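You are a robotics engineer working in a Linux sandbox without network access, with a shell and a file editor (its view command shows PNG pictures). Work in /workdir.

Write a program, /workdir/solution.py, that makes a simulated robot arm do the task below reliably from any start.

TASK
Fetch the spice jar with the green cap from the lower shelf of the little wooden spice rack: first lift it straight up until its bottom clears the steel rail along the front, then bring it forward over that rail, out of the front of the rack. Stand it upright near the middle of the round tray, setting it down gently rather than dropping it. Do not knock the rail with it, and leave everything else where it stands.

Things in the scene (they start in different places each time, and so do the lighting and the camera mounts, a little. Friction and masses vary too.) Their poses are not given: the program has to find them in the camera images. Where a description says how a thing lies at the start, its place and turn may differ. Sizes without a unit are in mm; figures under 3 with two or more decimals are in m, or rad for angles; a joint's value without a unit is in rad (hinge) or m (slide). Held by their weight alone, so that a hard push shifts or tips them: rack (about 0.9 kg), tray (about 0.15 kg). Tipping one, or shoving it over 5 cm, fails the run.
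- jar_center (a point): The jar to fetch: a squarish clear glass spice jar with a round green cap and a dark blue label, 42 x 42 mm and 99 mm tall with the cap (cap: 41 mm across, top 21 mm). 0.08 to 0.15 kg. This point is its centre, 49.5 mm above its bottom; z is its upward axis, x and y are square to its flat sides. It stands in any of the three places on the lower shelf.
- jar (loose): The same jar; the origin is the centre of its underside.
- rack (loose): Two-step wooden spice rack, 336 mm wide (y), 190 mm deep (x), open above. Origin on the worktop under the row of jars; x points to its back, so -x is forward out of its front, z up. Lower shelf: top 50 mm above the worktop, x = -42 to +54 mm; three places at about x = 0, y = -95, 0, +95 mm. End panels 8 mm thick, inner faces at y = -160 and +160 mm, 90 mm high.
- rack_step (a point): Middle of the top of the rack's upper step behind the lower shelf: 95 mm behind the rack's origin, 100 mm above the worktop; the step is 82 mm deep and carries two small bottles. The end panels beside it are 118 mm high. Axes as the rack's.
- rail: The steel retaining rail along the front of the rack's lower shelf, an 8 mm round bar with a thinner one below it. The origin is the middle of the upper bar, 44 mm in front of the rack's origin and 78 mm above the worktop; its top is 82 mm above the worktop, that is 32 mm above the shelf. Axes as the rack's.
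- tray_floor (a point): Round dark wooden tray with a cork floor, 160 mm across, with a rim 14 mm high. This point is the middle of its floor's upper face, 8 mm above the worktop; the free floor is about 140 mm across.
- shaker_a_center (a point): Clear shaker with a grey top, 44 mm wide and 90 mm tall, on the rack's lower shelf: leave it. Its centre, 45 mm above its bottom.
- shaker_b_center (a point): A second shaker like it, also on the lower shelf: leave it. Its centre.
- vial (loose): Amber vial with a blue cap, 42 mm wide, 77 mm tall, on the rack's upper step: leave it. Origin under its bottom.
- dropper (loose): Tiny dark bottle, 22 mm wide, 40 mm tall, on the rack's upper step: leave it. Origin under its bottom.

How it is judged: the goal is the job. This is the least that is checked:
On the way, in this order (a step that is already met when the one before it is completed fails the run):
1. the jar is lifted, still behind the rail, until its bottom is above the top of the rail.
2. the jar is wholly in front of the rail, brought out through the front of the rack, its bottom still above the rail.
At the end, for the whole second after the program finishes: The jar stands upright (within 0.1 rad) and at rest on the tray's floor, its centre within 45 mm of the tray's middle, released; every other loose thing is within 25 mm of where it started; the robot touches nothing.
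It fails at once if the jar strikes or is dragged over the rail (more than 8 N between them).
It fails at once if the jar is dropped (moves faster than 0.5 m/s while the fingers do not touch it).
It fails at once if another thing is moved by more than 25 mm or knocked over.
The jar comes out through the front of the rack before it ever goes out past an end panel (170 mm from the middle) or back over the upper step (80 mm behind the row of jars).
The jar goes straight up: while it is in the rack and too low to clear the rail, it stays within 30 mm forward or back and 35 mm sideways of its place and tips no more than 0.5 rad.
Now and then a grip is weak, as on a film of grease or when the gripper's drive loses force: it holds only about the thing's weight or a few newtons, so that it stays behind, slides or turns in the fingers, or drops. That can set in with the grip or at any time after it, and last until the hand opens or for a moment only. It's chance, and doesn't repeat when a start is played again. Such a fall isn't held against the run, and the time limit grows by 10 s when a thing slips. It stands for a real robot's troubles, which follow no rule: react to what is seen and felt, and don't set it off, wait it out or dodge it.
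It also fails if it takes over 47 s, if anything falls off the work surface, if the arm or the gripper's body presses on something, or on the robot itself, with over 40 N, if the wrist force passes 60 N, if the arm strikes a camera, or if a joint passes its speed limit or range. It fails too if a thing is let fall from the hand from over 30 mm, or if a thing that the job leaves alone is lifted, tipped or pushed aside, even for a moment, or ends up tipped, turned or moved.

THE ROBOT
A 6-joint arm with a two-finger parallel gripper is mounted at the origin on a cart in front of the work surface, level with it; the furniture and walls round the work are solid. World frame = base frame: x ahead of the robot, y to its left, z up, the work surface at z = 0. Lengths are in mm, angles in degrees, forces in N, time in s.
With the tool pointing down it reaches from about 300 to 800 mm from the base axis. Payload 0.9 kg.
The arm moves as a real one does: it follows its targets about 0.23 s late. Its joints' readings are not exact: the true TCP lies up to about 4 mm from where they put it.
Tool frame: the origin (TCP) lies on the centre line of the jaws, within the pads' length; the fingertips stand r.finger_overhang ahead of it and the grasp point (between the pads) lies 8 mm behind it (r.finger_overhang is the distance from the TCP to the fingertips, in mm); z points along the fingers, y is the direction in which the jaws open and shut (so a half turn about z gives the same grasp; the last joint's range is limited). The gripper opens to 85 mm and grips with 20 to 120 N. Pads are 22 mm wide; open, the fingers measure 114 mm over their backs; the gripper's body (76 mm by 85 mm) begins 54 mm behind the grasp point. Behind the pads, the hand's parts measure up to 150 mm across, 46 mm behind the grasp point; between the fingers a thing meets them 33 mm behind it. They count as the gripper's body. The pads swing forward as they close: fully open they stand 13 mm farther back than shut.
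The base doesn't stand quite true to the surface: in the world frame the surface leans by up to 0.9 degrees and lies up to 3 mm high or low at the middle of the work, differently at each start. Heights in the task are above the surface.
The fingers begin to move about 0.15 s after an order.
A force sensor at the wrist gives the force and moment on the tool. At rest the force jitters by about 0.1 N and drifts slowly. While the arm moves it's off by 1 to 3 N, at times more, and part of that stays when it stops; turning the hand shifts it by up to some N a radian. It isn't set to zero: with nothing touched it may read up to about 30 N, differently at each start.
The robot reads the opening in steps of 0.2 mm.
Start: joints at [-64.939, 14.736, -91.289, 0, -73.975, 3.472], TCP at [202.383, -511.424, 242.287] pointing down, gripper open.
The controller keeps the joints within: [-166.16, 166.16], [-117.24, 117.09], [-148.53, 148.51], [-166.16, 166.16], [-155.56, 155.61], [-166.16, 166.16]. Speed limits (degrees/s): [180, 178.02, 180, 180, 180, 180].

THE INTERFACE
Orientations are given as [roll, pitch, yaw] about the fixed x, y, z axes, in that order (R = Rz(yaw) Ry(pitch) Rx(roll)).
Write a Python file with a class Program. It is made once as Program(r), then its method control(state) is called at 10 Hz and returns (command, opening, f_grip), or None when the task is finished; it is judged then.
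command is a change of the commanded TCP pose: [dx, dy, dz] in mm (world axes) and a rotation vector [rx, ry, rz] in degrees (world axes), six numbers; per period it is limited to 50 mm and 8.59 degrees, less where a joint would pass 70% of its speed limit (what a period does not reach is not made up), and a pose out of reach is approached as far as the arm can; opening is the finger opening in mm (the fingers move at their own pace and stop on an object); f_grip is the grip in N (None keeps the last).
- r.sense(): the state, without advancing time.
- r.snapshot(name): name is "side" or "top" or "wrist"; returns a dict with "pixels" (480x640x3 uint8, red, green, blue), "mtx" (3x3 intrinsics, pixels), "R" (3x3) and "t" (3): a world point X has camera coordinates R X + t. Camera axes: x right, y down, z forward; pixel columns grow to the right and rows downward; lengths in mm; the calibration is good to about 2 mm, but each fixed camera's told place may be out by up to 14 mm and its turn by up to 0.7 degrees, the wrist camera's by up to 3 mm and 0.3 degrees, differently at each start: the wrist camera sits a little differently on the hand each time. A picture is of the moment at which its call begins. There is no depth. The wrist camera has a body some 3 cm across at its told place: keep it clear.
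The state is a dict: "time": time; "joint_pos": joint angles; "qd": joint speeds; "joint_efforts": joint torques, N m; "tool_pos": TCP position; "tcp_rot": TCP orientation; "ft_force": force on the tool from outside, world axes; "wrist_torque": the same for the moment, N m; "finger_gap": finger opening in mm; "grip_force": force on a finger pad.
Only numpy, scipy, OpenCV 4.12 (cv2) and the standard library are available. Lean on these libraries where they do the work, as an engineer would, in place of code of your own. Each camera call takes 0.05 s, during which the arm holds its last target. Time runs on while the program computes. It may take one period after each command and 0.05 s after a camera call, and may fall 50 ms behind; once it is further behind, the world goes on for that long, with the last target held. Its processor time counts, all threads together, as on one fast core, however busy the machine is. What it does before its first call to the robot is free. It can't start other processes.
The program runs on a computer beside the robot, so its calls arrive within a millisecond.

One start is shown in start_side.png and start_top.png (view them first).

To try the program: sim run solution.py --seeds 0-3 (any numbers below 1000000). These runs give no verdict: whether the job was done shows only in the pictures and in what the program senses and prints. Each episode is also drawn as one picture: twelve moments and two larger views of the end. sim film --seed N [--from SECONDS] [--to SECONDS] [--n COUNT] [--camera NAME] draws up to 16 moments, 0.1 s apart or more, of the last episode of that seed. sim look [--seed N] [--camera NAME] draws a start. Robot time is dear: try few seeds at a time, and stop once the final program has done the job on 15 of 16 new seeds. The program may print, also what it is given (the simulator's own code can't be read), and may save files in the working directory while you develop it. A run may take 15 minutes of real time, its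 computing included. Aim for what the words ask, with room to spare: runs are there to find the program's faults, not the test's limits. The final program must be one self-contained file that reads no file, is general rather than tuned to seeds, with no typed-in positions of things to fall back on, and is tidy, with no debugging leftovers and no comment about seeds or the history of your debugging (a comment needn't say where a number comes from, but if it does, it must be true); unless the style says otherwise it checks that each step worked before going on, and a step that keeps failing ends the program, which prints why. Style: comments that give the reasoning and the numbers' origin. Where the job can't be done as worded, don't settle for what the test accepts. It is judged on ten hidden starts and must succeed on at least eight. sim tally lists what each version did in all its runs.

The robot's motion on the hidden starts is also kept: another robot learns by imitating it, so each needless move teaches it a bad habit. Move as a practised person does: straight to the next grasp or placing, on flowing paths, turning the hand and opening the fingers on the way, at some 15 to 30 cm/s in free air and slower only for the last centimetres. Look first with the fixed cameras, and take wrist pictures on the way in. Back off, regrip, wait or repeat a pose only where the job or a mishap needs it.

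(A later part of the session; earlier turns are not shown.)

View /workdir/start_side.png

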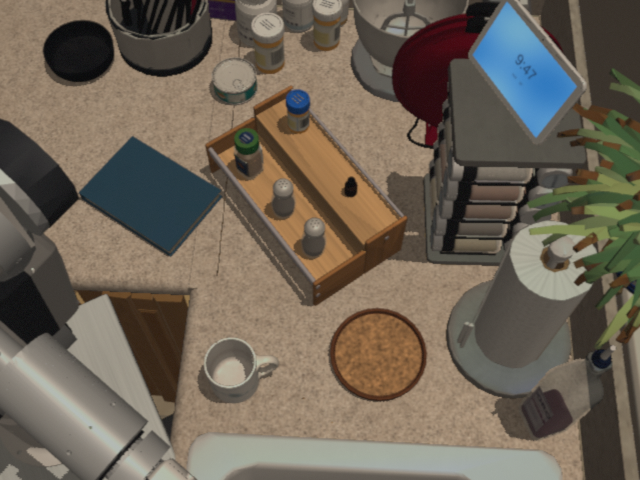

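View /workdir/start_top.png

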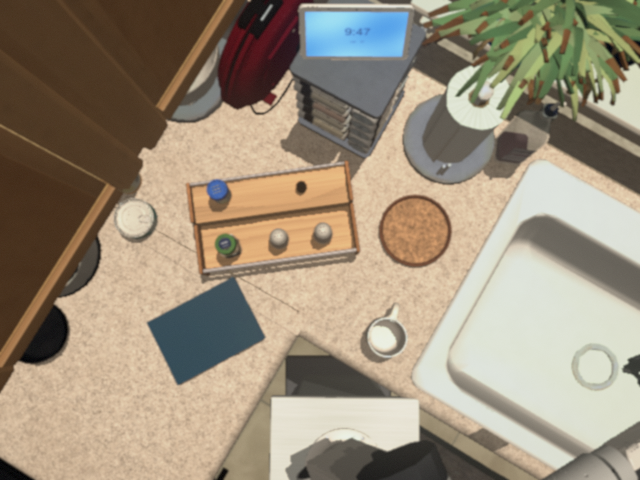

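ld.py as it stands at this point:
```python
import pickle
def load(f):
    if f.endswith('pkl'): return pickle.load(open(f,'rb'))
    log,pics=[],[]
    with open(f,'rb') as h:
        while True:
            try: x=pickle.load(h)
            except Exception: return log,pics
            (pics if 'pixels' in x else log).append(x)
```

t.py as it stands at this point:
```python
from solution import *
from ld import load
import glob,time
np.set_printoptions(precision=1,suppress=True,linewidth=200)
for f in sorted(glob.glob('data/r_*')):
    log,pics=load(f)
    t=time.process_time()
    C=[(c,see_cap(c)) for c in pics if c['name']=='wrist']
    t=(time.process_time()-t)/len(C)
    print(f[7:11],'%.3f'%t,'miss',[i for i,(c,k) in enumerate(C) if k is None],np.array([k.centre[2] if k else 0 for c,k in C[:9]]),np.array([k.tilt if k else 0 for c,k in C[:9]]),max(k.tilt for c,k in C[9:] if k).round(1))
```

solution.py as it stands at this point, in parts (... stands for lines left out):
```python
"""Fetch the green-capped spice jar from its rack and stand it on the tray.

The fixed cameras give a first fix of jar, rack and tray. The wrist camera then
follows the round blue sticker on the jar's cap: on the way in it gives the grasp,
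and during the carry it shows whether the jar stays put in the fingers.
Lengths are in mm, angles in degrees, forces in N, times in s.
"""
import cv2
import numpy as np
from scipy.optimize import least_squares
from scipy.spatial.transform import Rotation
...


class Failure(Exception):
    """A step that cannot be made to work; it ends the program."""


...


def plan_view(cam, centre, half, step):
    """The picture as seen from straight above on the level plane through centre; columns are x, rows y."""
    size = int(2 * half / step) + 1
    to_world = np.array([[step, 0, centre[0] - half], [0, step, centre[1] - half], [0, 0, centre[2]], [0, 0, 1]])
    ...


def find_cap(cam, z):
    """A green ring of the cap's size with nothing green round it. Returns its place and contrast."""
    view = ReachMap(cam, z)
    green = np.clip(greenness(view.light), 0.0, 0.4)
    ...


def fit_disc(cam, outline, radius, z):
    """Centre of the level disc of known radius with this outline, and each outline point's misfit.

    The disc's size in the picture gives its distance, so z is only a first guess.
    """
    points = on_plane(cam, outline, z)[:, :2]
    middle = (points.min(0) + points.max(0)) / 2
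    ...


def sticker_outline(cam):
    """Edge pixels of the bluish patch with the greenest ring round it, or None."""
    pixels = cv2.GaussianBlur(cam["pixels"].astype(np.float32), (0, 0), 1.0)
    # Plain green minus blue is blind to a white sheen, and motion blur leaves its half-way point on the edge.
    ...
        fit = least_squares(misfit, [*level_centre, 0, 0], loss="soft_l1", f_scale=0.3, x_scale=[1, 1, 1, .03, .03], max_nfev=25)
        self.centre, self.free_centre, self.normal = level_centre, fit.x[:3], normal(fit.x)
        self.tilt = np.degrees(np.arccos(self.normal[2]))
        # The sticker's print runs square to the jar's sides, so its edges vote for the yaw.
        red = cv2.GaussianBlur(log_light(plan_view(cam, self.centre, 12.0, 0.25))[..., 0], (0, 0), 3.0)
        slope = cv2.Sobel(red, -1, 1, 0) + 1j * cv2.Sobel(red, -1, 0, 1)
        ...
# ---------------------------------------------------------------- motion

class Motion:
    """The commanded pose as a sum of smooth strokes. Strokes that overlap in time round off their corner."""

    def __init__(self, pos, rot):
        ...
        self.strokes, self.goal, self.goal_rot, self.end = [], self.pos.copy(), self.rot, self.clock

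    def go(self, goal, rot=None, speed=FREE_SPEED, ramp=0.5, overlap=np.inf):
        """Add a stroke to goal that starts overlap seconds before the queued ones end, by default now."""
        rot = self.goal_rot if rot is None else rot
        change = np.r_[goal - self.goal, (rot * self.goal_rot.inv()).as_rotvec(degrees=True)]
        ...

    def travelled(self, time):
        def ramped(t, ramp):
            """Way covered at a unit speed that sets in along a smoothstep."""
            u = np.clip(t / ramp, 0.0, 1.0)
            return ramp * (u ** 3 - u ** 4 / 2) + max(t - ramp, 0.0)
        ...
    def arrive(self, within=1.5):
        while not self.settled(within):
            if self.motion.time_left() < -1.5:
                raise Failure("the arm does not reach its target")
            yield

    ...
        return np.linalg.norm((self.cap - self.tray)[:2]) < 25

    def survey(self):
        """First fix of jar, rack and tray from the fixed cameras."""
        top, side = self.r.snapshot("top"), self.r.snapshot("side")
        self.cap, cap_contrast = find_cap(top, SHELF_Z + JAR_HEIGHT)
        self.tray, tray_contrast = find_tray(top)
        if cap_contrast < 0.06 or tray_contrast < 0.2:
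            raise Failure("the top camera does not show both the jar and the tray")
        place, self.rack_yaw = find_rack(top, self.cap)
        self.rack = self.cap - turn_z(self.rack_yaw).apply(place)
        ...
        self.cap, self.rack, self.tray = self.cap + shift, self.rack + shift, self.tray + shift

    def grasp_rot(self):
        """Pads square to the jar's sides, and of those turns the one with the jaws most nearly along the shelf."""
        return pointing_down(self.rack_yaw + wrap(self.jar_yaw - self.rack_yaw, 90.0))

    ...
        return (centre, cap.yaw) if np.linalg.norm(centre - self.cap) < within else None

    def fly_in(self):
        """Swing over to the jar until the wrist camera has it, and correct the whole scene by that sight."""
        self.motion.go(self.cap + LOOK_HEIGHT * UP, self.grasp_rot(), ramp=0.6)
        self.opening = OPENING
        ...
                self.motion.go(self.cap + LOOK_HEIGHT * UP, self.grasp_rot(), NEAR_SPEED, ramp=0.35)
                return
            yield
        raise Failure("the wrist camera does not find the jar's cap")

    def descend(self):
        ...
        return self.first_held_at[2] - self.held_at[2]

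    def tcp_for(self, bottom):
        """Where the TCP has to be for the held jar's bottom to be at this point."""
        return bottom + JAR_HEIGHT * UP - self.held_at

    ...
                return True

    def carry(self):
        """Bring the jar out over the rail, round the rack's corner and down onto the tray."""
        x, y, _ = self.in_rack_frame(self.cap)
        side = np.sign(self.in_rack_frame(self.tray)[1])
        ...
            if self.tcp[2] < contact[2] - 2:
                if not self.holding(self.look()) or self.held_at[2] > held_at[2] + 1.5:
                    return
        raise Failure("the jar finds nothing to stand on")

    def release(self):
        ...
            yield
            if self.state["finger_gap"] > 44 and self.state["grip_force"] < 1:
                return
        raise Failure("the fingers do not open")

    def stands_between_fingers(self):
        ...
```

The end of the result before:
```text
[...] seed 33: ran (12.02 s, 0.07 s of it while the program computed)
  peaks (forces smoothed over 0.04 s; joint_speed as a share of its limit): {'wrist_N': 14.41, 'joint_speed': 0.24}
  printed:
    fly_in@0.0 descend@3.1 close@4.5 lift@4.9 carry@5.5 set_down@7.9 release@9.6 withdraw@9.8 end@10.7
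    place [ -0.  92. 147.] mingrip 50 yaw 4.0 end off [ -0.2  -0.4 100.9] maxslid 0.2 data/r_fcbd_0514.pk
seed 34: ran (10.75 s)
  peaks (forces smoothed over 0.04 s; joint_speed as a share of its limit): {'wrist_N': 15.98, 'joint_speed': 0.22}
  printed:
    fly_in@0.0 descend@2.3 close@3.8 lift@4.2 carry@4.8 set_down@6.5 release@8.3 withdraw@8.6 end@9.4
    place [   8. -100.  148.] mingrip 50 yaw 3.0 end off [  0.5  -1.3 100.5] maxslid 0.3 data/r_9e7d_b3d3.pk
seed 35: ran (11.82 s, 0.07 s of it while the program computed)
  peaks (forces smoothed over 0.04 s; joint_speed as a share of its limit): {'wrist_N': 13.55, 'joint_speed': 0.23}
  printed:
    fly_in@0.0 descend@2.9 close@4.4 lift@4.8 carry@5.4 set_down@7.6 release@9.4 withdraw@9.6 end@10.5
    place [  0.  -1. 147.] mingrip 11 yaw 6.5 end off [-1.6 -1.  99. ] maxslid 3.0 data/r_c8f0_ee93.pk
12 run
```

```bash
cd /workdir; mv data/r_* old/; cat > solution.py <<'E'
"""Fetch the green-capped spice jar from its rack and stand it on the tray.

The fixed cameras give a first fix of jar, rack and tray. The wrist camera then
follows the round blue sticker on the jar's cap: on the way in it gives the grasp,
and during the carry it shows whether the jar stays put in the fingers. After each
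release the program looks where the jar is, and takes it up again if it is not
standing in the middle of the tray.
Lengths are in mm, angles in degrees, forces in N, times in s.
"""
from collections import deque

import cv2
import numpy as np
from scipy.optimize import least_squares
from scipy.spatial.transform import Rotation

cv2.setNumThreads(1)

# Sizes given in the task.
JAR_HEIGHT, JAR_HALF_WIDTH = 99.0, 21.0
CAP_RADIUS, CAP_LENGTH = 20.5, 21.0
SHELF_Z, RAIL_X, PANEL_Z = 50.0, -44.0, 90.0
RACK_HALF_WIDTH, RACK_BACK_X = 168.0, 142.0
PLACES_Y = (-95.0, 0.0, 95.0)
TRAY_RADIUS, TRAY_FLOOR_Z = 80.0, 8.0
GRASP_POINT = 8.0  # behind the TCP
PERIOD, MAX_STEP, MAX_TURN = 0.1, 50.0, 8.59

# Sizes measured by triangulation from wrist pictures, to about 1 %.
STICKER_RADIUS = 12.3
CORK_RADIUS = 71.0

# TCP below the top of the cap: the pads hold cap and glass, and the palm stays 12 mm above the cap.
GRASP_DEPTH = 29.0
# 12 mm of room on each side of the jar, and about 25 mm between the fingers' backs and the shakers.
OPENING = 66.0
# The jar weighs 1.5 N at most; the harder grip is the answer to a slip.
GRIP, HARD_GRIP = 50.0, 100.0
# Height of the carried jar's bottom: 38 mm over the rail, and 27 mm over the mug beside the way
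# (93 mm tall in wrist pictures).
CARRY_Z = 120.0
# In the rack's frame the jar is wholly out at x = -78 however it is turned; the rest is margin and
# room for rounding the bend. At the rack's corner the way keeps a little closer, away from the mug.
OUT_X, CORNER_X = -115.0, -98.0
# TCP above the cap while the wrist camera takes its first look: the view is then some 270 mm wide.
LOOK_HEIGHT = 80.0
# TCP height for searching and for turning a jar about: all that hangs from the hand clears the shakers.
HIGH_Z = 230.0
FREE_SPEED, CARRY_SPEED, NEAR_SPEED, TURN_SPEED = 280.0, 230.0, 150.0, 70.0
# Contact builds up at about 6 N/mm and the arm stops 2 to 3 mm late at this speed.
TOUCH_SPEED = 12.0
TOUCH_FORCE = 3.5  # above the 1 to 3 N by which the sensor errs in motion
SLIP = 1.5  # the held cap's height reads steady to 0.3 mm
MIDDLE = 25.0  # a jar this near the tray's middle is delivered
ATTEMPTS = 5

UP = np.array([0.0, 0.0, 1.0])

# Corners of fingertips, pads, knuckles, gripper body and wrist camera in the tool frame, at OPENING.
HAND_CORNERS = np.array([(x + i * dx, j * dy, z) for i in (-1, 1) for j in (-1, 1) for x, dx, dy, z in (
    (0, 12, 47, 11), (0, 12, 47, -27), (0, 18, 75, -54), (0, 38, 43, -62), (80, 15, 15, -116))], float)


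class Failure(Exception):
    """A step that cannot be made to work; it ends the program."""


def turn(axis, angle):
    return Rotation.from_rotvec(angle * axis, degrees=True)


def pointing_down(yaw):
    return Rotation.from_euler("xyz", [180.0, 0.0, yaw], degrees=True)


def direction(heading):
    return turn(UP, heading).apply([1.0, 0.0, 0.0])


def leaning(yaw, heading, angle):
    """The hand pointing down at this yaw, its wrist then leaned over towards heading."""
    return turn(direction(heading + 90), angle) * pointing_down(yaw)


def bearing(vector):
    return np.degrees(np.arctan2(vector[1], vector[0]))


def wrap(angle, period=360.0):
    return (angle + period / 2) % period - period / 2


def at_height(point, z):
    return np.array([point[0], point[1], z])


def apart(a, b):
    """Horizontal distance."""
    return np.hypot(a[0] - b[0], a[1] - b[1])


def circle(count):
    angles = np.linspace(0, 2 * np.pi, count, endpoint=False)
    return np.c_[np.cos(angles), np.sin(angles)]


# ---------------------------------------------------------------- camera geometry

def eye(cam):
    return -cam["R"].T @ cam["t"]


def project(cam, points):
    p = (points @ cam["R"].T + cam["t"]) @ cam["mtx"].T
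    return p[..., :2] / p[..., 2:]


def rays(cam, pixels):
    return np.c_[pixels, np.ones(len(pixels))] @ np.linalg.inv(cam["mtx"]).T @ cam["R"]


def on_plane(cam, pixels, z):
    d = rays(cam, pixels)
    return eye(cam) + d * (z - eye(cam)[2]) / d[:, 2:]


def sample(image, pixels):
    return cv2.remap(image, pixels.astype(np.float32), None, cv2.INTER_LINEAR, borderMode=cv2.BORDER_REPLICATE)


def plan_view(cam, centre, half, step):
    """The picture as seen from straight above on the level plane through centre; columns are x, rows y."""
    size = int(2 * half / step) + 1
    to_world = np.array([[step, 0, centre[0] - half], [0, step, centre[1] - half], [0, 0, centre[2]], [0, 0, 1]])
    homography = cam["mtx"] @ np.c_[cam["R"], cam["t"]] @ to_world
    return cv2.warpPerspective(cam["pixels"], homography, (size, size),
                               flags=cv2.INTER_LINEAR | cv2.WARP_INVERSE_MAP, borderMode=cv2.BORDER_REPLICATE)


def log_light(pixels):
    """Differences of logarithms do not depend on the lighting's strength; the offset quiets dark noise."""
    return np.log(pixels.astype(np.float32) + 12.0)


def greenness(light):
    return light[..., 1] - np.maximum(light[..., 0], light[..., 2])


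# ---------------------------------------------------------------- fixed cameras

class ReachMap:
    """Plan view, at one height, of the zone ahead of the robot in which the arm can work."""
    CENTRE, HALF, STEP = np.array([500.0, 0.0]), 330.0, 2.0

    def __init__(self, cam, z):
        self.z = z
        self.light = log_light(plan_view(cam, at_height(self.CENTRE, z), self.HALF, self.STEP))

    def ring_mean(self, image, inner, outer):
        axis = np.arange(-(outer // self.STEP), outer // self.STEP + 1) * self.STEP
        radius = np.hypot(*np.meshgrid(axis, axis))
        kernel = ((radius >= inner) & (radius <= outer)).astype(np.float32)
        return cv2.filter2D(image, -1, kernel / kernel.sum())

    def peak(self, score):
        _, value, _, cell = cv2.minMaxLoc(score)
        return at_height(self.CENTRE - self.HALF + self.STEP * np.array(cell), self.z), value


def find_cap(cam):
    """A green ring of the cap's size with nothing green round it. Returns its place and contrast."""
    view = ReachMap(cam, SHELF_Z + JAR_HEIGHT)
    green = np.clip(greenness(view.light), 0.0, 0.4)
    return view.peak(view.ring_mean(green, 12, 19) - view.ring_mean(green, 26, 38))


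def find_tray(cam):
    """A ring of the rim's size, darker than both the cork inside and the worktop outside; place and contrast."""
    view = ReachMap(cam, TRAY_FLOOR_Z)
    grey = view.light[..., 1]
    beside = np.minimum(view.ring_mean(grey, 62, 68), view.ring_mean(grey, 83, 88))
    return view.peak(beside - view.ring_mean(grey, 73, 78))


def find_rack(cam, cap):
    """Fit the rack's edges to the picture's lines, given that the jar stands near one of its three places.

    Returns the cap's place in the rack's frame and the rack's yaw.
    """
    # Front rail, edge of the step, back edge, and the tops of the two end panels.
    edges = [((x, -160, z), (x, 160, z)) for x, z in ((RAIL_X, 80), (54, 100), (138, 110))]
    for y in (-164, 164):
        edges += [((RAIL_X, y, PANEL_Z), (54, y, PANEL_Z)), ((54, y, 118), (138, y, 118))]
    model = np.vstack([np.linspace(a, b, int(np.linalg.norm(np.subtract(a, b)) / 12)) for a, b in edges])
    light = log_light(cam["pixels"])
    lines = np.linalg.norm(cv2.GaussianBlur(light, (0, 0), 1.2) - cv2.GaussianBlur(light, (0, 0), 3.5), axis=2)
    lines = cv2.GaussianBlur(np.minimum(lines, 0.25), (0, 0), 1.2)  # clipped, so that no one strong line rules

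    def best(xs, ys, yaws):
        poses = np.stack(np.meshgrid(xs, ys, yaws), -1).reshape(-1, 3)
        cos, sin = np.cos(np.radians(poses[:, 2:])), np.sin(np.radians(poses[:, 2:]))
        x, y = model[:, 0] - poses[:, :1], model[:, 1] - poses[:, 1:2]
        world = np.stack([cap[0] + cos * x - sin * y, cap[1] + sin * x + cos * y,
                          np.broadcast_to(model[:, 2], x.shape)], -1)
        return poses[sample(lines, project(cam, world)).mean(1).argmax()]

    coarse, fine = np.arange(-10, 11, 5), np.arange(-4, 5)
    x, y, yaw = best(coarse, np.add.outer(PLACES_Y, coarse).ravel(), np.arange(-50, 51, 2))
    x, y, yaw = best(x + fine, y + fine, yaw + fine / 2)
    return np.array([x, y, cap[2]]), yaw


# ---------------------------------------------------------------- wrist camera

def fit_level_disc(cam, outline, radius):
    """Centre of the level disc of known radius with this outline, and each outline point's misfit.

    The circle is fitted on a plane at any distance; its size there gives the true distance.
    """
    z = eye(cam)[2] - 200.0
    points = on_plane(cam, outline, z)[:, :2]
    middle = (points.min(0) + points.max(0)) / 2
    fit = least_squares(lambda p: np.linalg.norm(points - p[:2], axis=1) - p[2],
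                        [*middle, np.median(np.linalg.norm(points - middle, axis=1))], loss="cauchy", f_scale=0.5)
    scale = radius / fit.x[2]
    return eye(cam) + (at_height(fit.x, z) - eye(cam)) * scale, np.abs(fit.fun) * scale


def sticker_outline(cam):
    """Edge pixels of the bluish patch with the greenest ring round it, or None."""
    pixels = cv2.GaussianBlur(cam["pixels"].astype(np.float32), (0, 0), 1.0)
    # Plain green minus blue is blind to a white sheen, and motion blur moves its half-way point little.
    contrast = pixels[..., 1] - pixels[..., 2]
    for threshold in (6, -4):  # the first suits a washed-out sticker, the second a cap in deep shade
        patches = cv2.morphologyEx((contrast < threshold).astype(np.uint8), cv2.MORPH_CLOSE, np.ones((5, 5), np.uint8))
        best, greenest = None, 0.1
        for contour in cv2.findContours(patches, cv2.RETR_LIST, cv2.CHAIN_APPROX_NONE)[0]:
            hull = cv2.convexHull(contour)
            if len(hull) < 8 or not 300 < cv2.contourArea(hull) < 15000:
                continue
            centre, size, slant = cv2.fitEllipse(hull)
            spokes = circle(48) * size / 2 @ turn(UP, slant).as_matrix()[:2, :2].T
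            rows = centre + spokes[:, None] * np.linspace(0.7, 1.35, 44)[:, None]
            green = np.percentile(greenness(log_light(sample(pixels, rows[:, -1:]))), 25)
            if green > greenest:
                best, greenest = rows, green
        if best is None:
            continue
        outline = []
        for profile, row in zip(sample(contrast, best), best):
            level = (profile[:10].min() + profile[-4:].mean()) / 2  # per spoke, as shadows cross the cap
            for i in np.flatnonzero((profile[:-1] < level) & (profile[1:] >= level))[-1:]:
                outline.append(row[i] + (row[i + 1] - row[i]) * (level - profile[i]) / (profile[i + 1] - profile[i]))
        if len(outline) >= 40:
            return np.array(outline)
    return None


class Cap:
    """The top of the cap in a wrist picture: its centre, the jar's axis and tilt, and its yaw modulo 90."""

    def __init__(self, cam, outline):
        self.centre, _ = fit_level_disc(cam, outline, STICKER_RADIUS)
        d = rays(cam, outline)

        def axis(p):
            return at_height(p[3:], 1.0) / np.linalg.norm(at_height(p[3:], 1.0))

        def misfit(p):
            hits = eye(cam) + d * ((p[:3] - eye(cam)) @ axis(p) / (d @ axis(p)))[:, None]
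            return np.r_[np.linalg.norm(hits - p[:3], axis=1) - STICKER_RADIUS, 0.5 * p[3:]]

        fit = least_squares(misfit, [*self.centre, 0, 0], loss="soft_l1", f_scale=0.3,
                            x_scale=[1, 1, 1, 0.03, 0.03], max_nfev=25)
        self.axis = axis(fit.x)
        self.tilt = np.degrees(np.arccos(self.axis[2]))
        if self.tilt > 5:  # less than this is noise, and the level fit is the steadier one
            self.centre = fit.x[:3]
        # The sticker's print runs square to the jar's sides, so its edges vote for the yaw.
        red = cv2.GaussianBlur(log_light(plan_view(cam, self.centre, 12.0, 0.25))[..., 0], (0, 0), 3.0)
        slope = cv2.Sobel(red, -1, 1, 0) + 1j * cv2.Sobel(red, -1, 0, 1)
        inside = np.hypot(*(np.indices(red.shape) - len(red) // 2)) < 0.45 * len(red)
        self.yaw = wrap(np.degrees(np.angle(np.sum(slope[inside] ** 2))) / 2, 90.0)


def see_cap(cam):
    outline = sticker_outline(cam)
    return None if outline is None else Cap(cam, outline)


def see_tray(cam, guess):
    """Middle of the tray's floor from the edge of the cork; None if less than half of that edge shows."""
    spokes = np.c_[circle(90), np.zeros(90)]
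    rows = project(cam, guess + spokes[:, None] * np.arange(54, 88, 0.25)[:, None])
    in_picture = ((rows >= 0) & (rows < cam["pixels"].shape[1::-1])).all((1, 2))
    light = log_light(sample(cam["pixels"], rows))
    red = cv2.blur(light[..., 0], (5, 1))
    fall = red[:, :-8] - red[:, 8:]
    each, edge = np.arange(len(rows)), fall.argmax(1)
    orange = light[each, edge, 0] - light[each, edge, 2] > 0.35
    good = in_picture & orange & (fall.max(1) > 0.3)
    if good.sum() < 45:
        return None
    centre, misfit = fit_level_disc(cam, rows[each, edge + 4][good], CORK_RADIUS)
    return centre if np.sum(misfit < 1.0) >= 45 and apart(centre, guess) < 20 else None


def see_fallen(cam, axis_z):
    """A jar on its side: the middle of its cap's top and its heading from bottom to cap, or None.

    axis_z(point) is the height at which the axis of a jar lying there would be.
    """
    light = log_light(cv2.GaussianBlur(cam["pixels"], (0, 0), 1.0))
    green = cv2.morphologyEx((greenness(light) > 0.15).astype(np.uint8), cv2.MORPH_OPEN, np.ones((3, 3), np.uint8))
    compass, fits = circle(32), []

    def misfit(p, z, extents):
        """How far the cap's outline overshoots the green patch, all round the compass."""
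        rim = CAP_RADIUS * compass @ [direction(p[2] + 90), UP]
        ends = [at_height(p, z) + rim + end * CAP_LENGTH / 2 * direction(p[2]) for end in (-1, 1)]
        return (project(cam, np.vstack(ends)) @ compass.T).max(0) - extents

    for contour in cv2.findContours(green, cv2.RETR_EXTERNAL, cv2.CHAIN_APPROX_SIMPLE)[0]:
        hull = cv2.convexHull(contour)
        if not 600 < cv2.contourArea(hull) < 12000:
            continue
        middle = hull.mean(0)
        z = axis_z(on_plane(cam, middle, JAR_HALF_WIDTH)[0])
        for heading in (0, 60, 120):
            fit = least_squares(misfit, [*on_plane(cam, middle, z)[0, :2], heading], max_nfev=10,
                                args=(z, (hull[:, 0] @ compass.T).max(0)))
            fits.append((np.sqrt(np.mean(fit.fun ** 2)), at_height(fit.x, z), fit.x[2]))
    if not fits:
        return None
    error, centre, heading = min(fits, key=lambda fit: fit[0])
    if error > 5:  # pixels
        return None

    def body_contrast(heading):
        """How much a jar-wide strip behind the cap differs from the ground on both of its flanks."""
        along, across = np.meshgrid(np.arange(15.0, 85.0), np.arange(-36.0, 37.0))
        strip = sample(light, project(cam, centre + 10 * UP - along[..., None] * direction(heading)
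                                      + across[..., None] * direction(heading + 90)))
        strip -= 0.8 * strip.mean(2, keepdims=True)  # colour counts for more than brightness, because of shadows
        strip = cv2.blur(strip, (5, 5))
        flanks = [np.linalg.norm(strip[20:53] - flank.mean(0), axis=2).mean(0) for flank in (strip[:10], strip[-10:])]
        return np.minimum(*flanks).mean()

    heading = max(heading, heading + 180, key=body_contrast)
    return centre + CAP_LENGTH / 2 * direction(heading), wrap(heading)


# ---------------------------------------------------------------- motion

class Motion:
    """The commanded pose as a sum of smooth strokes. Strokes that overlap in time round off their corner."""

    def __init__(self, pos, rot):
        self.pos, self.rot, self.clock = pos, rot, 0.0
        self.halt()

    def halt(self):
        """Drop what is left of the strokes."""
        self.strokes, self.end = [], self.clock
        self.origin = self.goal, self.goal_rot = self.pos, self.rot

    def go(self, goal, rot=None, speed=FREE_SPEED, ramp=0.5, overlap=np.inf):
        """Add a stroke to goal that starts overlap seconds before the queued ones end, by default now."""
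        if self.time_left() <= 0:
            self.halt()
        rot = self.goal_rot if rot is None else rot
        shift, swing = goal - self.goal, (rot * self.goal_rot.inv()).as_rotvec(degrees=True)
        cruise = max(np.linalg.norm(shift) / speed, np.linalg.norm(swing) / TURN_SPEED, ramp / 2)
        start = max(self.clock, self.end - overlap)
        self.strokes.append((start, cruise, ramp, shift, swing))
        self.goal, self.goal_rot, self.end = goal, rot, max(self.end, start + cruise + ramp)

    def time_left(self):
        return self.end - self.clock

    def pose_at(self, time):
        def ramped(t, ramp):
            """Way covered at a unit speed that sets in along a smoothstep."""
            u = min(max(t / ramp, 0.0), 1.0)
            return ramp * (u ** 3 - u ** 4 / 2) + max(t - ramp, 0.0)

        pos, rot = self.origin
        for start, cruise, ramp, shift, swing in self.strokes:
            share = (ramped(time - start, ramp) - ramped(time - start - cruise, ramp)) / cruise
            pos, rot = pos + share * shift, turn(swing, share) * rot
        return pos, rot

    def step(self, dt):
        """The command for the next dt, or for less if the controller would cut it short and lose the rest."""
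        pos, rot = self.pose_at(self.clock + dt)
        shift, swing = pos - self.pos, (rot * self.rot.inv()).as_rotvec(degrees=True)
        if np.linalg.norm(shift) > MAX_STEP or np.linalg.norm(swing) > MAX_TURN:
            return self.step(0.9 * dt)
        self.pos, self.rot, self.clock = pos, rot, self.clock + dt
        return np.r_[shift, swing]


# ---------------------------------------------------------------- the job

class Program:
    """The steps are generators: each yield is one control period."""

    def __init__(self, r):
        self.r = r
        self.state = r.sense()
        self.motion = Motion(self.tcp, self.hand)
        self.opening, self.grip = OPENING, GRIP
        self.forces = deque(maxlen=8)
        self.looked = False
        self.rack = self.rack_yaw = self.tray = None  # the scene, as well as it is known so far
        self.levelled = self.tray_seen = False
        self.cap = self.jar_yaw = None  # the jar where it stands
        self.heading = None  # from bottom to cap if the jar lies on its side, else None
        self.held_at = self.first_held_at = self.held_axis = None  # the held cap, in the tool frame
        self.job = self.run()

    def control(self, state):
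        self.state, self.looked = state, False
        self.forces.append(state["ft_force"][2])
        try:
            next(self.job)
        except StopIteration:
            return None
        except Failure as failure:
            print("Stopped:", failure)
            return None
        # A picture holds the arm for half a period; making that up keeps the speed even.
        return self.motion.step(PERIOD * (1.5 if self.looked else 1.0)), self.opening, self.grip

    def run(self):
        self.survey()
        yield from self.fly_in()
        for _ in range(ATTEMPTS):
            if self.heading is None:
                yield from self.descend()
                if (yield from self.grasp()) and (yield from self.lift()):
                    yield from self.carry()
                yield from self.release()
                if self.stands_between_fingers() and not self.delivered():
                    continue
                self.motion.go(self.motion.goal + 60 * UP, speed=NEAR_SPEED, ramp=0.35)
            elif apart(self.cap, self.tray) < TRAY_RADIUS + 20 and abs(wrap(self.heading - self.free_side())) < 30:
                yield from self.stand_up()
            else:
                yield from self.lay_on_tray()
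            yield from self.find_again()
            if self.delivered():
                return
            if self.heading is None:
                self.motion.go(at_height(self.cap, self.motion.goal[2]), self.grasp_rot(), NEAR_SPEED)
        raise Failure(f"the jar does not stand on the tray after {ATTEMPTS} grasps")

    # ---- senses

    @property
    def tcp(self):
        return np.array(self.state["tool_pos"])

    @property
    def hand(self):
        return Rotation.from_euler("xyz", self.state["tcp_rot"], degrees=True)

    def look(self):
        self.looked = True
        return self.r.snapshot("wrist")

    def touched(self):
        """A sudden upward force; the sensor's offset and drift are in the median of the readings before."""
        *before, now = self.forces
        return now - np.median(before) > TOUCH_FORCE

    def grip_failing(self):
        return self.state["grip_force"] < 0.6 * GRIP

    def fingers_full(self):
        return self.state["finger_gap"] > 30

    # ---- the scene

    def survey(self):
        """First fix of jar, rack and tray from the fixed cameras."""
        top, side = self.r.snapshot("top"), self.r.snapshot("side")
        self.cap, cap_contrast = find_cap(top)
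        self.tray, tray_contrast = find_tray(top)
        if cap_contrast < 0.06 or tray_contrast < 0.2:  # under half of what the weakest pictures give
            raise Failure("the top camera does not show both the jar and the tray")
        place, self.rack_yaw = find_rack(top, self.cap)
        self.rack = self.cap - turn(UP, self.rack_yaw).apply(place)
        self.jar_yaw = self.rack_yaw
        # Each camera's mounting error shifts all it sees by up to 30 mm, so the mean of the two is the better fix.
        disagreement = find_tray(side)[0] - self.tray
        if np.linalg.norm(disagreement) < 60:
            self.shift_scene(disagreement / 2)

    def shift_scene(self, shift):
        self.cap, self.rack, self.tray = self.cap + shift, self.rack + shift, self.tray + shift

    def refine_tray(self, cam):
        if apart(self.tcp, self.tray) < 100:
            seen = see_tray(cam, self.tray)
            # The worktop's lean and the arm's error put the tray up to 10 mm off the rack's level, no more.
            if seen is not None and abs(seen[2] - self.rack[2] - TRAY_FLOOR_Z) < 10:
                self.tray, self.tray_seen = seen, True

    def in_rack_frame(self, points):
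        return turn(UP, -self.rack_yaw).apply(points - self.rack)

    def from_rack_frame(self, x, y, z):
        return self.rack + turn(UP, self.rack_yaw).apply([x, y, z])

    def tray_side(self):
        return np.sign(self.in_rack_frame(self.tray)[1])

    def route(self, start, z):
        """Way points to above the tray: out of the rack's front if in it, and round its corner if not past it."""
        x, y, _ = self.in_rack_frame(start)
        points = []
        if self.tray_side() * y < RACK_HALF_WIDTH:
            if x > RAIL_X:
                points.append(self.from_rack_frame(OUT_X, y, z))
            points.append(self.from_rack_frame(CORNER_X, self.tray_side() * RACK_HALF_WIDTH, z))
        return points + [at_height(self.tray, self.rack[2] + z)]

    def delivered(self):
        return self.heading is None and apart(self.cap, self.tray) < MIDDLE

    # ---- steps shared by all grasps

    def arrive(self, within):
        while self.motion.time_left() > 0 or np.linalg.norm(self.tcp - self.motion.goal) > within:
            if self.motion.time_left() < -1.5:
                raise Failure("the arm does not reach its target")
            yield

    def close(self):
        """Shut the fingers. True if they hold something of the jar's width firmly."""
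        self.opening, self.grip = 0.0, GRIP
        for _ in range(12):
            gap = self.state["finger_gap"]
            yield
            stalled = gap < OPENING - 8 and gap - self.state["finger_gap"] < 0.5
            if stalled or self.state["grip_force"] > 0.8 * GRIP:
                break
        return self.fingers_full() and not self.grip_failing()

    def creep(self, goal, speed=TOUCH_SPEED, done=lambda: False):
        """Go on slowly to goal. True as soon as the wrist feels a touch or done() holds."""
        self.motion.go(goal, speed=speed, ramp=0.1, overlap=0.15)
        while self.motion.time_left() > -0.4:
            yield
            if self.touched() or done():
                self.stop()
                return True
        return False

    def stop(self):
        """Bring the target back to the height the lagging arm has reached, so that it presses no further."""
        self.motion.halt()
        self.motion.go(at_height(self.motion.pos, self.tcp[2]), ramp=0.05)

    def release(self):
        self.stop()
        self.opening = OPENING
        for _ in range(15):
            yield
            if self.state["finger_gap"] > 2 * JAR_HALF_WIDTH + 2 and self.state["grip_force"] < 1:
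                return
        raise Failure("the fingers do not open")

    def find_again(self):
        """See where and how the jar has come to rest, rising for a wider view if need be."""
        for z in (None, HIGH_Z, HIGH_Z + 100):
            if z is not None:
                self.motion.go(at_height(self.motion.goal, max(z, self.motion.goal[2])))
            yield from self.arrive(within=10.0 if z is None else 3.0)
            cam = self.look()
            cap = see_cap(cam)
            if cap is not None and cap.tilt < 12:
                self.cap, self.jar_yaw, self.heading = cap.centre, cap.yaw, None
                return
            fallen = see_fallen(cam, self.lying_axis_z) if self.tcp[2] > HIGH_Z - 15 else None
            if fallen is not None:
                self.cap, self.heading = fallen
                return
            yield
        raise Failure("the jar is out of sight, or leans on something")

    # ---- the standing jar

    def grasp_rot(self):
        """Pads square to the jar's sides, and of those turns the one with the jaws most nearly along the shelf."""
        return pointing_down(self.rack_yaw + wrap(self.jar_yaw - self.rack_yaw, 90.0))

    def sight_cap(self, within):
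        """Where a picture taken on the move puts the standing jar's cap, and its yaw; None if not near there."""
        cam = self.look()
        cap = see_cap(cam)
        if cap is None:
            return None
        # Sideways motion smears the sticker and spoils its size; then the height known so far is the better one.
        steady = apart(self.motion.pos, self.tcp) < 15
        z = np.clip(cap.centre[2], self.cap[2] - 4, self.cap[2] + 4) if steady else self.cap[2]
        centre = on_plane(cam, project(cam, cap.centre[None]), z)[0]
        return (centre, cap.yaw) if apart(centre, self.cap) < within else None

    def fly_in(self):
        """Swing over to the jar until the wrist camera has it, and correct the whole scene by that sight."""
        self.motion.go(self.cap + LOOK_HEIGHT * UP, self.grasp_rot(), ramp=0.6)
        while self.motion.time_left() > -1.5:
            sight = self.sight_cap(within=50) if apart(self.tcp, self.cap) < 135 else None
            if sight is not None:
                self.shift_scene(sight[0] - self.cap)
                self.jar_yaw = sight[1]
                self.motion.go(self.cap + LOOK_HEIGHT * UP, self.grasp_rot(), NEAR_SPEED, ramp=0.35)
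                return
            yield
        raise Failure("the wrist camera does not find the jar's cap")

    def descend(self):
        """Lower the open fingers round the jar, steering by wrist pictures until they near the cap."""
        self.motion.go(self.cap - GRASP_DEPTH * UP, self.grasp_rot(), NEAR_SPEED, ramp=0.45, overlap=0.35)
        yield
        while self.tcp[2] > self.cap[2] + 25 and self.motion.time_left() > -1:
            sight = self.sight_cap(within=15)
            if sight is not None and self.motion.pos[2] < self.tcp[2] + 5:
                self.cap, self.jar_yaw = sight
                self.motion.go(self.cap - GRASP_DEPTH * UP, self.grasp_rot(), NEAR_SPEED, ramp=0.3)
            yield
        yield from self.arrive(within=12.0)  # the arm covers the rest before the fingers meet the jar

    def grasp(self):
        """Grip the jar and note how it sits in the hand. False if the grip is not good."""
        if not (yield from self.close()):
            return False
        cap = see_cap(self.look())
        if cap is None:
            return False
        if not self.levelled:  # this close and still, the cap gives the shelf's true height
            self.shift_scene((cap.centre[2] - JAR_HEIGHT - SHELF_Z - self.rack[2]) * UP)
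            self.levelled = True
        self.cap = cap.centre
        self.note_hold(cap)
        self.first_held_at = self.held_at
        return True

    def note_hold(self, cap):
        self.held_at, self.held_axis = self.hand.inv().apply([cap.centre - self.tcp, cap.axis])

    def slid(self):
        """How far the jar has moved out of the hand since it was gripped."""
        return self.held_at[2] - self.first_held_at[2]

    def holding(self, cam):
        """Update how the jar sits in the hand, and squeeze harder if it slips. False once it is out."""
        cap = see_cap(cam)
        if cap is not None:
            self.note_hold(cap)
        if self.slid() > SLIP or self.grip_failing():
            self.grip = HARD_GRIP
        return self.fingers_full() and self.held_at[2] < self.r.finger_overhang

    def tcp_for(self, bottom, rot=None):
        """Where the TCP has to be for the held jar's bottom to be at this point."""
        return bottom + JAR_HEIGHT * UP - (self.motion.goal_rot if rot is None else rot).apply(self.held_at)

    def carry_height(self):
        """A jar that is on the tray already need only be lifted a little."""
        return TRAY_FLOOR_Z + 35 if apart(self.cap, self.tray) < TRAY_RADIUS else CARRY_Z

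    def lift(self):
        """Raise the jar straight up. If the grip proves weak, stand it back on its place and return False."""
        start, rest = self.motion.goal, self.cap - JAR_HEIGHT * UP
        top = self.tcp_for(self.rack + self.carry_height() * UP)[2]
        self.motion.go(at_height(start, top), speed=NEAR_SPEED, ramp=0.35)
        while self.motion.time_left() > -1:
            yield
            if not self.holding(self.look()):
                return False
            # The arm lags, so when the target is nearly up the jar is just far enough to show that it comes along.
            risen = self.motion.time_left() < 0.25 and self.tcp[2] > start[2] + 0.25 * (top - start[2])
            if self.slid() > SLIP or risen and self.grip_failing():
                self.stop()
                yield from self.set_down(rest)
                return False
            if risen:
                return True
        raise Failure("the arm does not lift the jar")

    def carry(self):
        """Bring the jar out over the rail, round the rack's corner and down onto the tray."""
        for point in self.route(self.cap, self.carry_height()):
            self.motion.go(self.tcp_for(point), speed=CARRY_SPEED, ramp=0.45, overlap=0.45)
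        made_up = self.slid()
        while self.motion.time_left() > 0.45:
            yield
            cam = self.look()
            if not self.holding(cam):
                return
            if self.slid() > made_up + SLIP:  # keep the jar's bottom at its height
                self.motion.go(self.motion.goal + (self.slid() - made_up) * UP, ramp=0.2)
                made_up = self.slid()
            self.refine_tray(cam)
        yield from self.set_down()

    def set_down(self, spot=None):
        """Lower the jar onto the spot, by default the tray's middle, until it stands there."""
        rot, ceiling = self.motion.goal_rot, self.motion.goal[2]
        axis = rot.apply(self.held_axis)
        if axis[2] < np.cos(np.radians(5)):  # it has turned in the fingers: turn the hand to match
            rot = Rotation.align_vectors([UP], [axis])[0] * rot

        def contact():
            return self.tcp_for(self.tray if spot is None else spot, rot)

        def hover():
            """Where the quick part ends: seen heights are good to 2 mm, an unseen tray's to 7 mm."""
            margin = 4 if self.tray_seen or spot is not None else 10
            return at_height(contact(), min(contact()[2] + margin, ceiling))

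        def pushed_in():
            """A weak grip passes on no force, but then the jar slides up between the pads."""
            overdue = self.tcp[2] < expected[2] - 2
            return overdue and (not self.holding(self.look()) or self.slid() < slid_before - SLIP)

        self.motion.go(hover(), rot, NEAR_SPEED, ramp=0.45, overlap=0.45)
        while self.motion.time_left() > 0.15:
            z = self.tcp[2]
            yield
            cam = self.look()
            if not self.holding(cam):
                return
            if self.tcp[2] < min(contact()[2] + 1, z):  # it has slid onto its spot, and the hand is not rising
                return
            if spot is None:
                self.refine_tray(cam)
            if self.motion.time_left() > 0.45 or np.linalg.norm(hover() - self.motion.goal) > 2:
                self.motion.go(hover(), speed=NEAR_SPEED, ramp=0.25)
        expected, slid_before = contact(), self.slid()
        if not (yield from self.creep(expected - 15 * UP, done=pushed_in)):
            raise Failure("the jar finds nothing to stand on")

    def stands_between_fingers(self):
        cap = see_cap(self.look())
        if cap is None or cap.tilt > 10 or apart(cap.centre, self.motion.goal) > 8:
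            return False
        self.cap, self.jar_yaw = cap.centre, cap.yaw
        return True

    # ---- a jar that has fallen on its side

    def lying_axis_z(self, point):
        ground = self.tray[2] if apart(point, self.tray) < TRAY_RADIUS + 25 else self.rack[2]
        return ground + JAR_HALF_WIDTH

    def free_side(self):
        """Heading from the tray away from the rack, square to the arm: the wrist can lean far that way."""
        return bearing(self.tray) + 90 * self.tray_side()

    def clears_rack(self, tcp, rot):
        """The rack counts as a block as high as its panels, and behind the rail as high as the vial's top."""
        x, y, z = self.in_rack_frame(tcp + rot.apply(HAND_CORNERS)).T
        over = (x > RAIL_X - 4) & (x < RACK_BACK_X) & (np.abs(y) < RACK_HALF_WIDTH + 4)
        return not np.any(over & (z < np.where(x > RAIL_X + 14, 180, PANEL_Z)))

    def turn_along(self, points, yaw_from, yaw_to):
        """Follow the points while the hand turns the way the last joint's range allows, even past a half turn."""
        for point, yaw in zip(points, np.linspace(yaw_from, yaw_to, len(points) + 1)[1:]):
            self.motion.go(point, pointing_down(yaw), CARRY_SPEED, overlap=0.5)

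    def lower_held(self, contact, margin):
        """Put the held jar down by feel alone, and let go."""
        self.motion.go(contact + margin * UP, speed=NEAR_SPEED, overlap=0.3)
        while self.motion.time_left() > 0.15 and self.fingers_full():
            yield
        if not (yield from self.creep(contact - margin * UP, done=lambda: not self.fingers_full())):
            print("No touch felt where the tray's floor is; the grip may be weak.")
        yield from self.release()

    def lay_on_tray(self):
        """Take the fallen jar from above, which needs least room, and lay it on the tray, cap to the free side."""
        # Held 55 mm from its top and above its axis, so that the fingertips stay 13 mm off the ground.
        tcp = self.cap - 55 * direction(self.heading) + 3 * UP
        reach = bearing(tcp)
        yaws = sorted((reach + wrap(self.heading + flip - reach) for flip in (0, 180)), key=lambda y: abs(y - reach))
        options = [(yaw, turn(direction(self.heading), roll) * pointing_down(yaw))
                   for roll in (0, 15, -15) for yaw in yaws if abs(yaw - reach) < 140]
        options = [(yaw, rot) for yaw, rot in options if self.clears_rack(tcp, rot)]
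        if not options:
            raise Failure("the jar has fallen where the fingers have no room beside the rack")
        yaw, rot = options[0]
        halfway = (self.motion.goal + at_height(tcp, HIGH_Z)) / 2
        self.turn_along([halfway, at_height(tcp, HIGH_Z)], self.goal_yaw(), yaw)
        # Away from the tray, things not in the scene's model may stand close by, so the hand feels its way.
        on_tray = apart(tcp, self.tray) < TRAY_RADIUS
        self.motion.go(tcp + (8 if on_tray else 80) * UP, rot, NEAR_SPEED, overlap=0.3)
        while self.motion.time_left() > 0.15:
            yield
        if (yield from self.creep(tcp, 2 * TOUCH_SPEED)):
            if self.tcp[2] > tcp[2] + 15:
                self.motion.go(at_height(tcp, HIGH_Z), speed=NEAR_SPEED)
                yield from self.arrive(within=10.0)
                raise Failure("something stands in the way of the fallen jar")
            self.motion.go(self.motion.goal + 5 * UP, ramp=0.1)
        gripped = yield from self.close()
        if gripped:
            depth = self.motion.goal[2] - self.cap[2] + JAR_HALF_WIDTH
            end_yaw = bearing(self.tray) + wrap(self.free_side() + yaw - self.heading - bearing(self.tray))
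            self.motion.go(at_height(tcp, HIGH_Z - 50), speed=NEAR_SPEED)
            points = self.route(tcp, HIGH_Z - 50)
            self.turn_along([(self.motion.goal + points[0]) / 2] + points, yaw, end_yaw)
            yield from self.lower_held(self.tray + depth * UP, 12)
        else:
            yield from self.release()
        self.motion.go(at_height(self.motion.goal, HIGH_Z), speed=NEAR_SPEED)
        self.motion.go(self.motion.goal, pointing_down(self.goal_yaw()), overlap=0.5)

    def goal_yaw(self):
        reach = bearing(self.motion.goal)
        return reach + wrap(bearing(self.motion.goal_rot.apply([1.0, 0.0, 0.0])) - reach)

    def stand_up(self):
        """Right the jar that lies on the tray: grip its cap leaning 45 degrees one way, set it down leaning the other.

        A half turn in between keeps the wrist over the free side both times.
        """
        reach = bearing(self.tray)
        yaw, end_yaw = (reach + wrap(heading - reach) for heading in (self.heading, self.free_side() + 180))
        rot, end_rot = leaning(yaw, yaw, 45), leaning(end_yaw, end_yaw, -45)
        # The grasp point is 15 mm from the top, and 7 mm above the axis to keep the pads' corners off the floor.
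        tcp = self.cap - 15 * direction(yaw) + 7 * UP + rot.apply(GRASP_POINT * UP)
        bottom = rot.inv().apply(self.cap - JAR_HEIGHT * direction(yaw) - tcp)
        high = at_height(self.tray, HIGH_Z)
        self.turn_along([self.motion.goal, high], self.goal_yaw(), yaw)
        self.motion.go(tcp + 70 * UP, rot, NEAR_SPEED, overlap=0.5)
        self.motion.go(tcp + 8 * UP, speed=NEAR_SPEED, overlap=0.3)
        while self.motion.time_left() > 0.15:
            yield
        if (yield from self.creep(tcp, 2 * TOUCH_SPEED)):
            self.motion.go(self.motion.goal + 5 * UP, ramp=0.1)
        if (yield from self.close()):
            self.motion.go(tcp + 60 * UP, speed=NEAR_SPEED)
            self.motion.go(high, pointing_down(yaw), NEAR_SPEED, overlap=0.5)
            self.turn_along([high, high], yaw, end_yaw)
            contact = self.tray - end_rot.apply(bottom)
            self.motion.go(contact + 60 * UP, end_rot, NEAR_SPEED, overlap=0.5)
            yield from self.lower_held(contact, 12)
            yaw = end_yaw
        else:
            yield from self.release()
        self.motion.go(self.motion.goal - self.motion.goal_rot.apply(50 * UP), speed=NEAR_SPEED, ramp=0.35)
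        self.motion.go(high, pointing_down(yaw), NEAR_SPEED, overlap=0.25)
E
cat > t.py <<'E'
import solution as S
from solution import *
from ld import load
import glob,time
np.set_printoptions(precision=1,suppress=True,linewidth=200)
out=[]
for f in sorted(glob.glob('lying/r_*')):
    log,pics=load(f); c=[p for p in pics if p['name']=='wrist'][-1]; tray=log[-1]['tray']
    t=time.process_time(); r=see_fallen(c,lambda p:21+(tray[2] if apart(p,tray)<105 else tray[2]-8)); print(f,r,time.process_time()-t,see_cap(c))
    im=c['pixels'][...,::-1].copy()
    if r:
        top,h=r; P=np.array([top+a*direction(h)+b*direction(h+90) for a,b in((0,21),(0,-21),(-99,-21),(-99,21))])
        cv2.polylines(im,[project(c,P).round().astype(np.int32)],True,(0,0,255))
    out.append(im)
cv2.imwrite('a.png',np.vstack([np.hstack(out[:2]),np.hstack(out[2:])]))
bad=0;n=0
for f in sorted(glob.glob('old/r_*')):
    log,pics=load(f); tr=log[-1]['tray']
    W=[c for c in pics if c['name']=='wrist']
    k=[see_cap(c) for c in W]
    T=[see_tray(c,tr) for c in W[9:] if apart(c['st']['tool_pos'],tr)<100]
    print(f[6:10],[i for i,x in enumerate(k) if x is None],'tiltmax %.1f'%max(x.tilt for x in k[9:] if x),np.array([x[2] if x is not None else 0 for x in T]), round(find_cap(pics[0])[1],2), round(find_tray(pics[0])[1],2))
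E
python3 t.py
```

View /workdir/a.png

```text
lying/r_0761_c818.pk (array([ 526.4, -276. ,   37.6]), np.float64(-63.66683252422098)) 0.01551492600000004 None
lying/r_52f6_77f0.pk (array([ 596.3, -218.2,   32. ]), np.float64(-1.8583569620462015)) 0.012974664999999996 None
lying/r_d99d_1eb7.pk (array([433.2, -68.1,  21. ]), np.float64(-54.40293619572503)) 0.01036994400000002 None
lying/r_e00b_d23b.pk (array([396.9,  75.7,  21. ]), np.float64(-110.93739706230167)) 0.012369784999999967 None
08d5 [] tiltmax 1.1 [12.8 12.8 13.4 13.1 13.1 12.7 12.4 12.4 12.  12.4] 0.2 0.52
0b50 [] tiltmax 1.8 [11.7 11.3 11.7 11.5 11.8 11.3 11.1 10.6 10.3 11.2] 0.28 0.62
118f [] tiltmax 1.8 [6.3 7.  7.5 7.5 7.2 7.  6.9 6.5 6.2 6.9] 0.28 0.73
204e [] tiltmax 2.0 [8.6 8.7 9.5 9.7 9.4 9.4 9.1 8.7 8.5 8.9] 0.24 0.72
3a55 [] tiltmax 2.3 [17.5 16.8 16.8 16.5 16.2 15.8 15.7 15.6 15.2 15.6] 0.29 0.69
4220 [] tiltmax 2.4 [12.1 12.2 12.1 11.9 11.4 11.4 11.3 11.  11.3] 0.29 0.78
5417 [] tiltmax 1.0 [7.9 8.3 8.2 8.1 7.5 7.4 7.  6.9 6.9 7.8] 0.27 0.71
6419 [] tiltmax 1.2 [11.1 10.6  9.3  8.6  8.   6.9  6.9  7.   7.9  9. ] 0.21 0.5
6419 [] tiltmax 1.1 [0.  0.  9.2 8.7 0.  0.  0. ] 0.21 0.5
6633 [] tiltmax 2.4 [14.  13.1 12.3 10.6 10.   9.   9.   9.1  9.7 10.9] 0.22 0.65
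7ce8 [] tiltmax 1.0 [ 9.7 10.  10.2 10.3 10.2 10.   9.6  9.6  9.4  9.9] 0.16 0.66
8d22 [] tiltmax 1.5 [14.1 14.1 14.2 14.1 13.3 12.8 12.7 12.6 13.1] 0.3 0.51
8f4e [] tiltmax 2.1 [11.3 12.1 11.9 11.8 11.7 11.7 11.6 11.8 11.6] 0.28 0.72
92f5 [] tiltmax 3.0 [18.  17.2 16.4 15.6 14.9 14.2 14.1 14.  14.6 15.9] 0.31 0.71
9e7d [] tiltmax 1.0 [9.3 9.4 9.2 9.  8.6 8.4 8.1 8.1 7.8 8.3] 0.15 0.51
a59a [] tiltmax 2.3 [20.2 18.4 17.1 15.9 15.1 14.9 15.  15.6 16.6] 0.27 0.69
b519 [] tiltmax 1.2 [16.4 17.4 17.7 17.7 17.1 16.9 16.6 16.4 15.9 16.9] 0.2 0.46
c8f0 [] tiltmax 1.3 [7.5 8.8 9.1 9.2 9.  8.8 8.8 8.6 8.3 8.5] 0.15 0.5
d84d [] tiltmax 1.0 [14.1 13.9 13.9 13.4 12.9 12.4 12.3 12.3 13.3] 0.28 0.69
db7b [] tiltmax 1.7 [15.2 14.4 13.3 11.9 10.6  9.8  9.8  9.8 10.5 11.5] 0.21 0.53
e5a5 [] tiltmax 1.6 [12.3 12.5 12.6 12.7 12.1 12.  11.7 11.7 11.3 11.7] 0.15 0.51
ee2b [] tiltmax 1.8 [10.2 10.5 10.3 10.4 10.1  9.9  9.5  9.4  9.2  9.6] 0.27 0.76
efe6 [] tiltmax 1.1 [11.3 11.5 11.7 11.7 11.5 11.5 11.5 11.4 11.2 11.5] 0.18 0.46
f50b [] tiltmax 2.7 [13.8 13.8 14.  13.7 13.2 13.1 12.8 12.4 13. ] 0.29 0.64
f69e [] tiltmax 1.2 [18.  18.2 18.2 17.8 17.9 17.4 17.1 16.8 17.6] 0.28 0.61
f926 [] tiltmax 3.0 [9.9 9.6 8.4 7.4 6.8 6.1 6.1 6.2 6.9 7.6] 0.27 0.55
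f926 [] tiltmax 1.4 [0.  0.  8.2 6.2 0.  0.  0. ] 0.27 0.55
fab7 [] tiltmax 2.4 [10.4 10.2  9.7  9.5  9.3  9.   9.1  8.9  9.   8.9] 0.26 0.53
fcbd [] tiltmax 0.8 [12.2 11.6 10.8 10.1  9.3  9.   9.1  9.3 10.6] 0.3 0.65
fe40 [] tiltmax 1.6 [13.8 13.  12.4 11.9 11.4 11.  11.  11.1 11.2 11.6] 0.28 0.79
```

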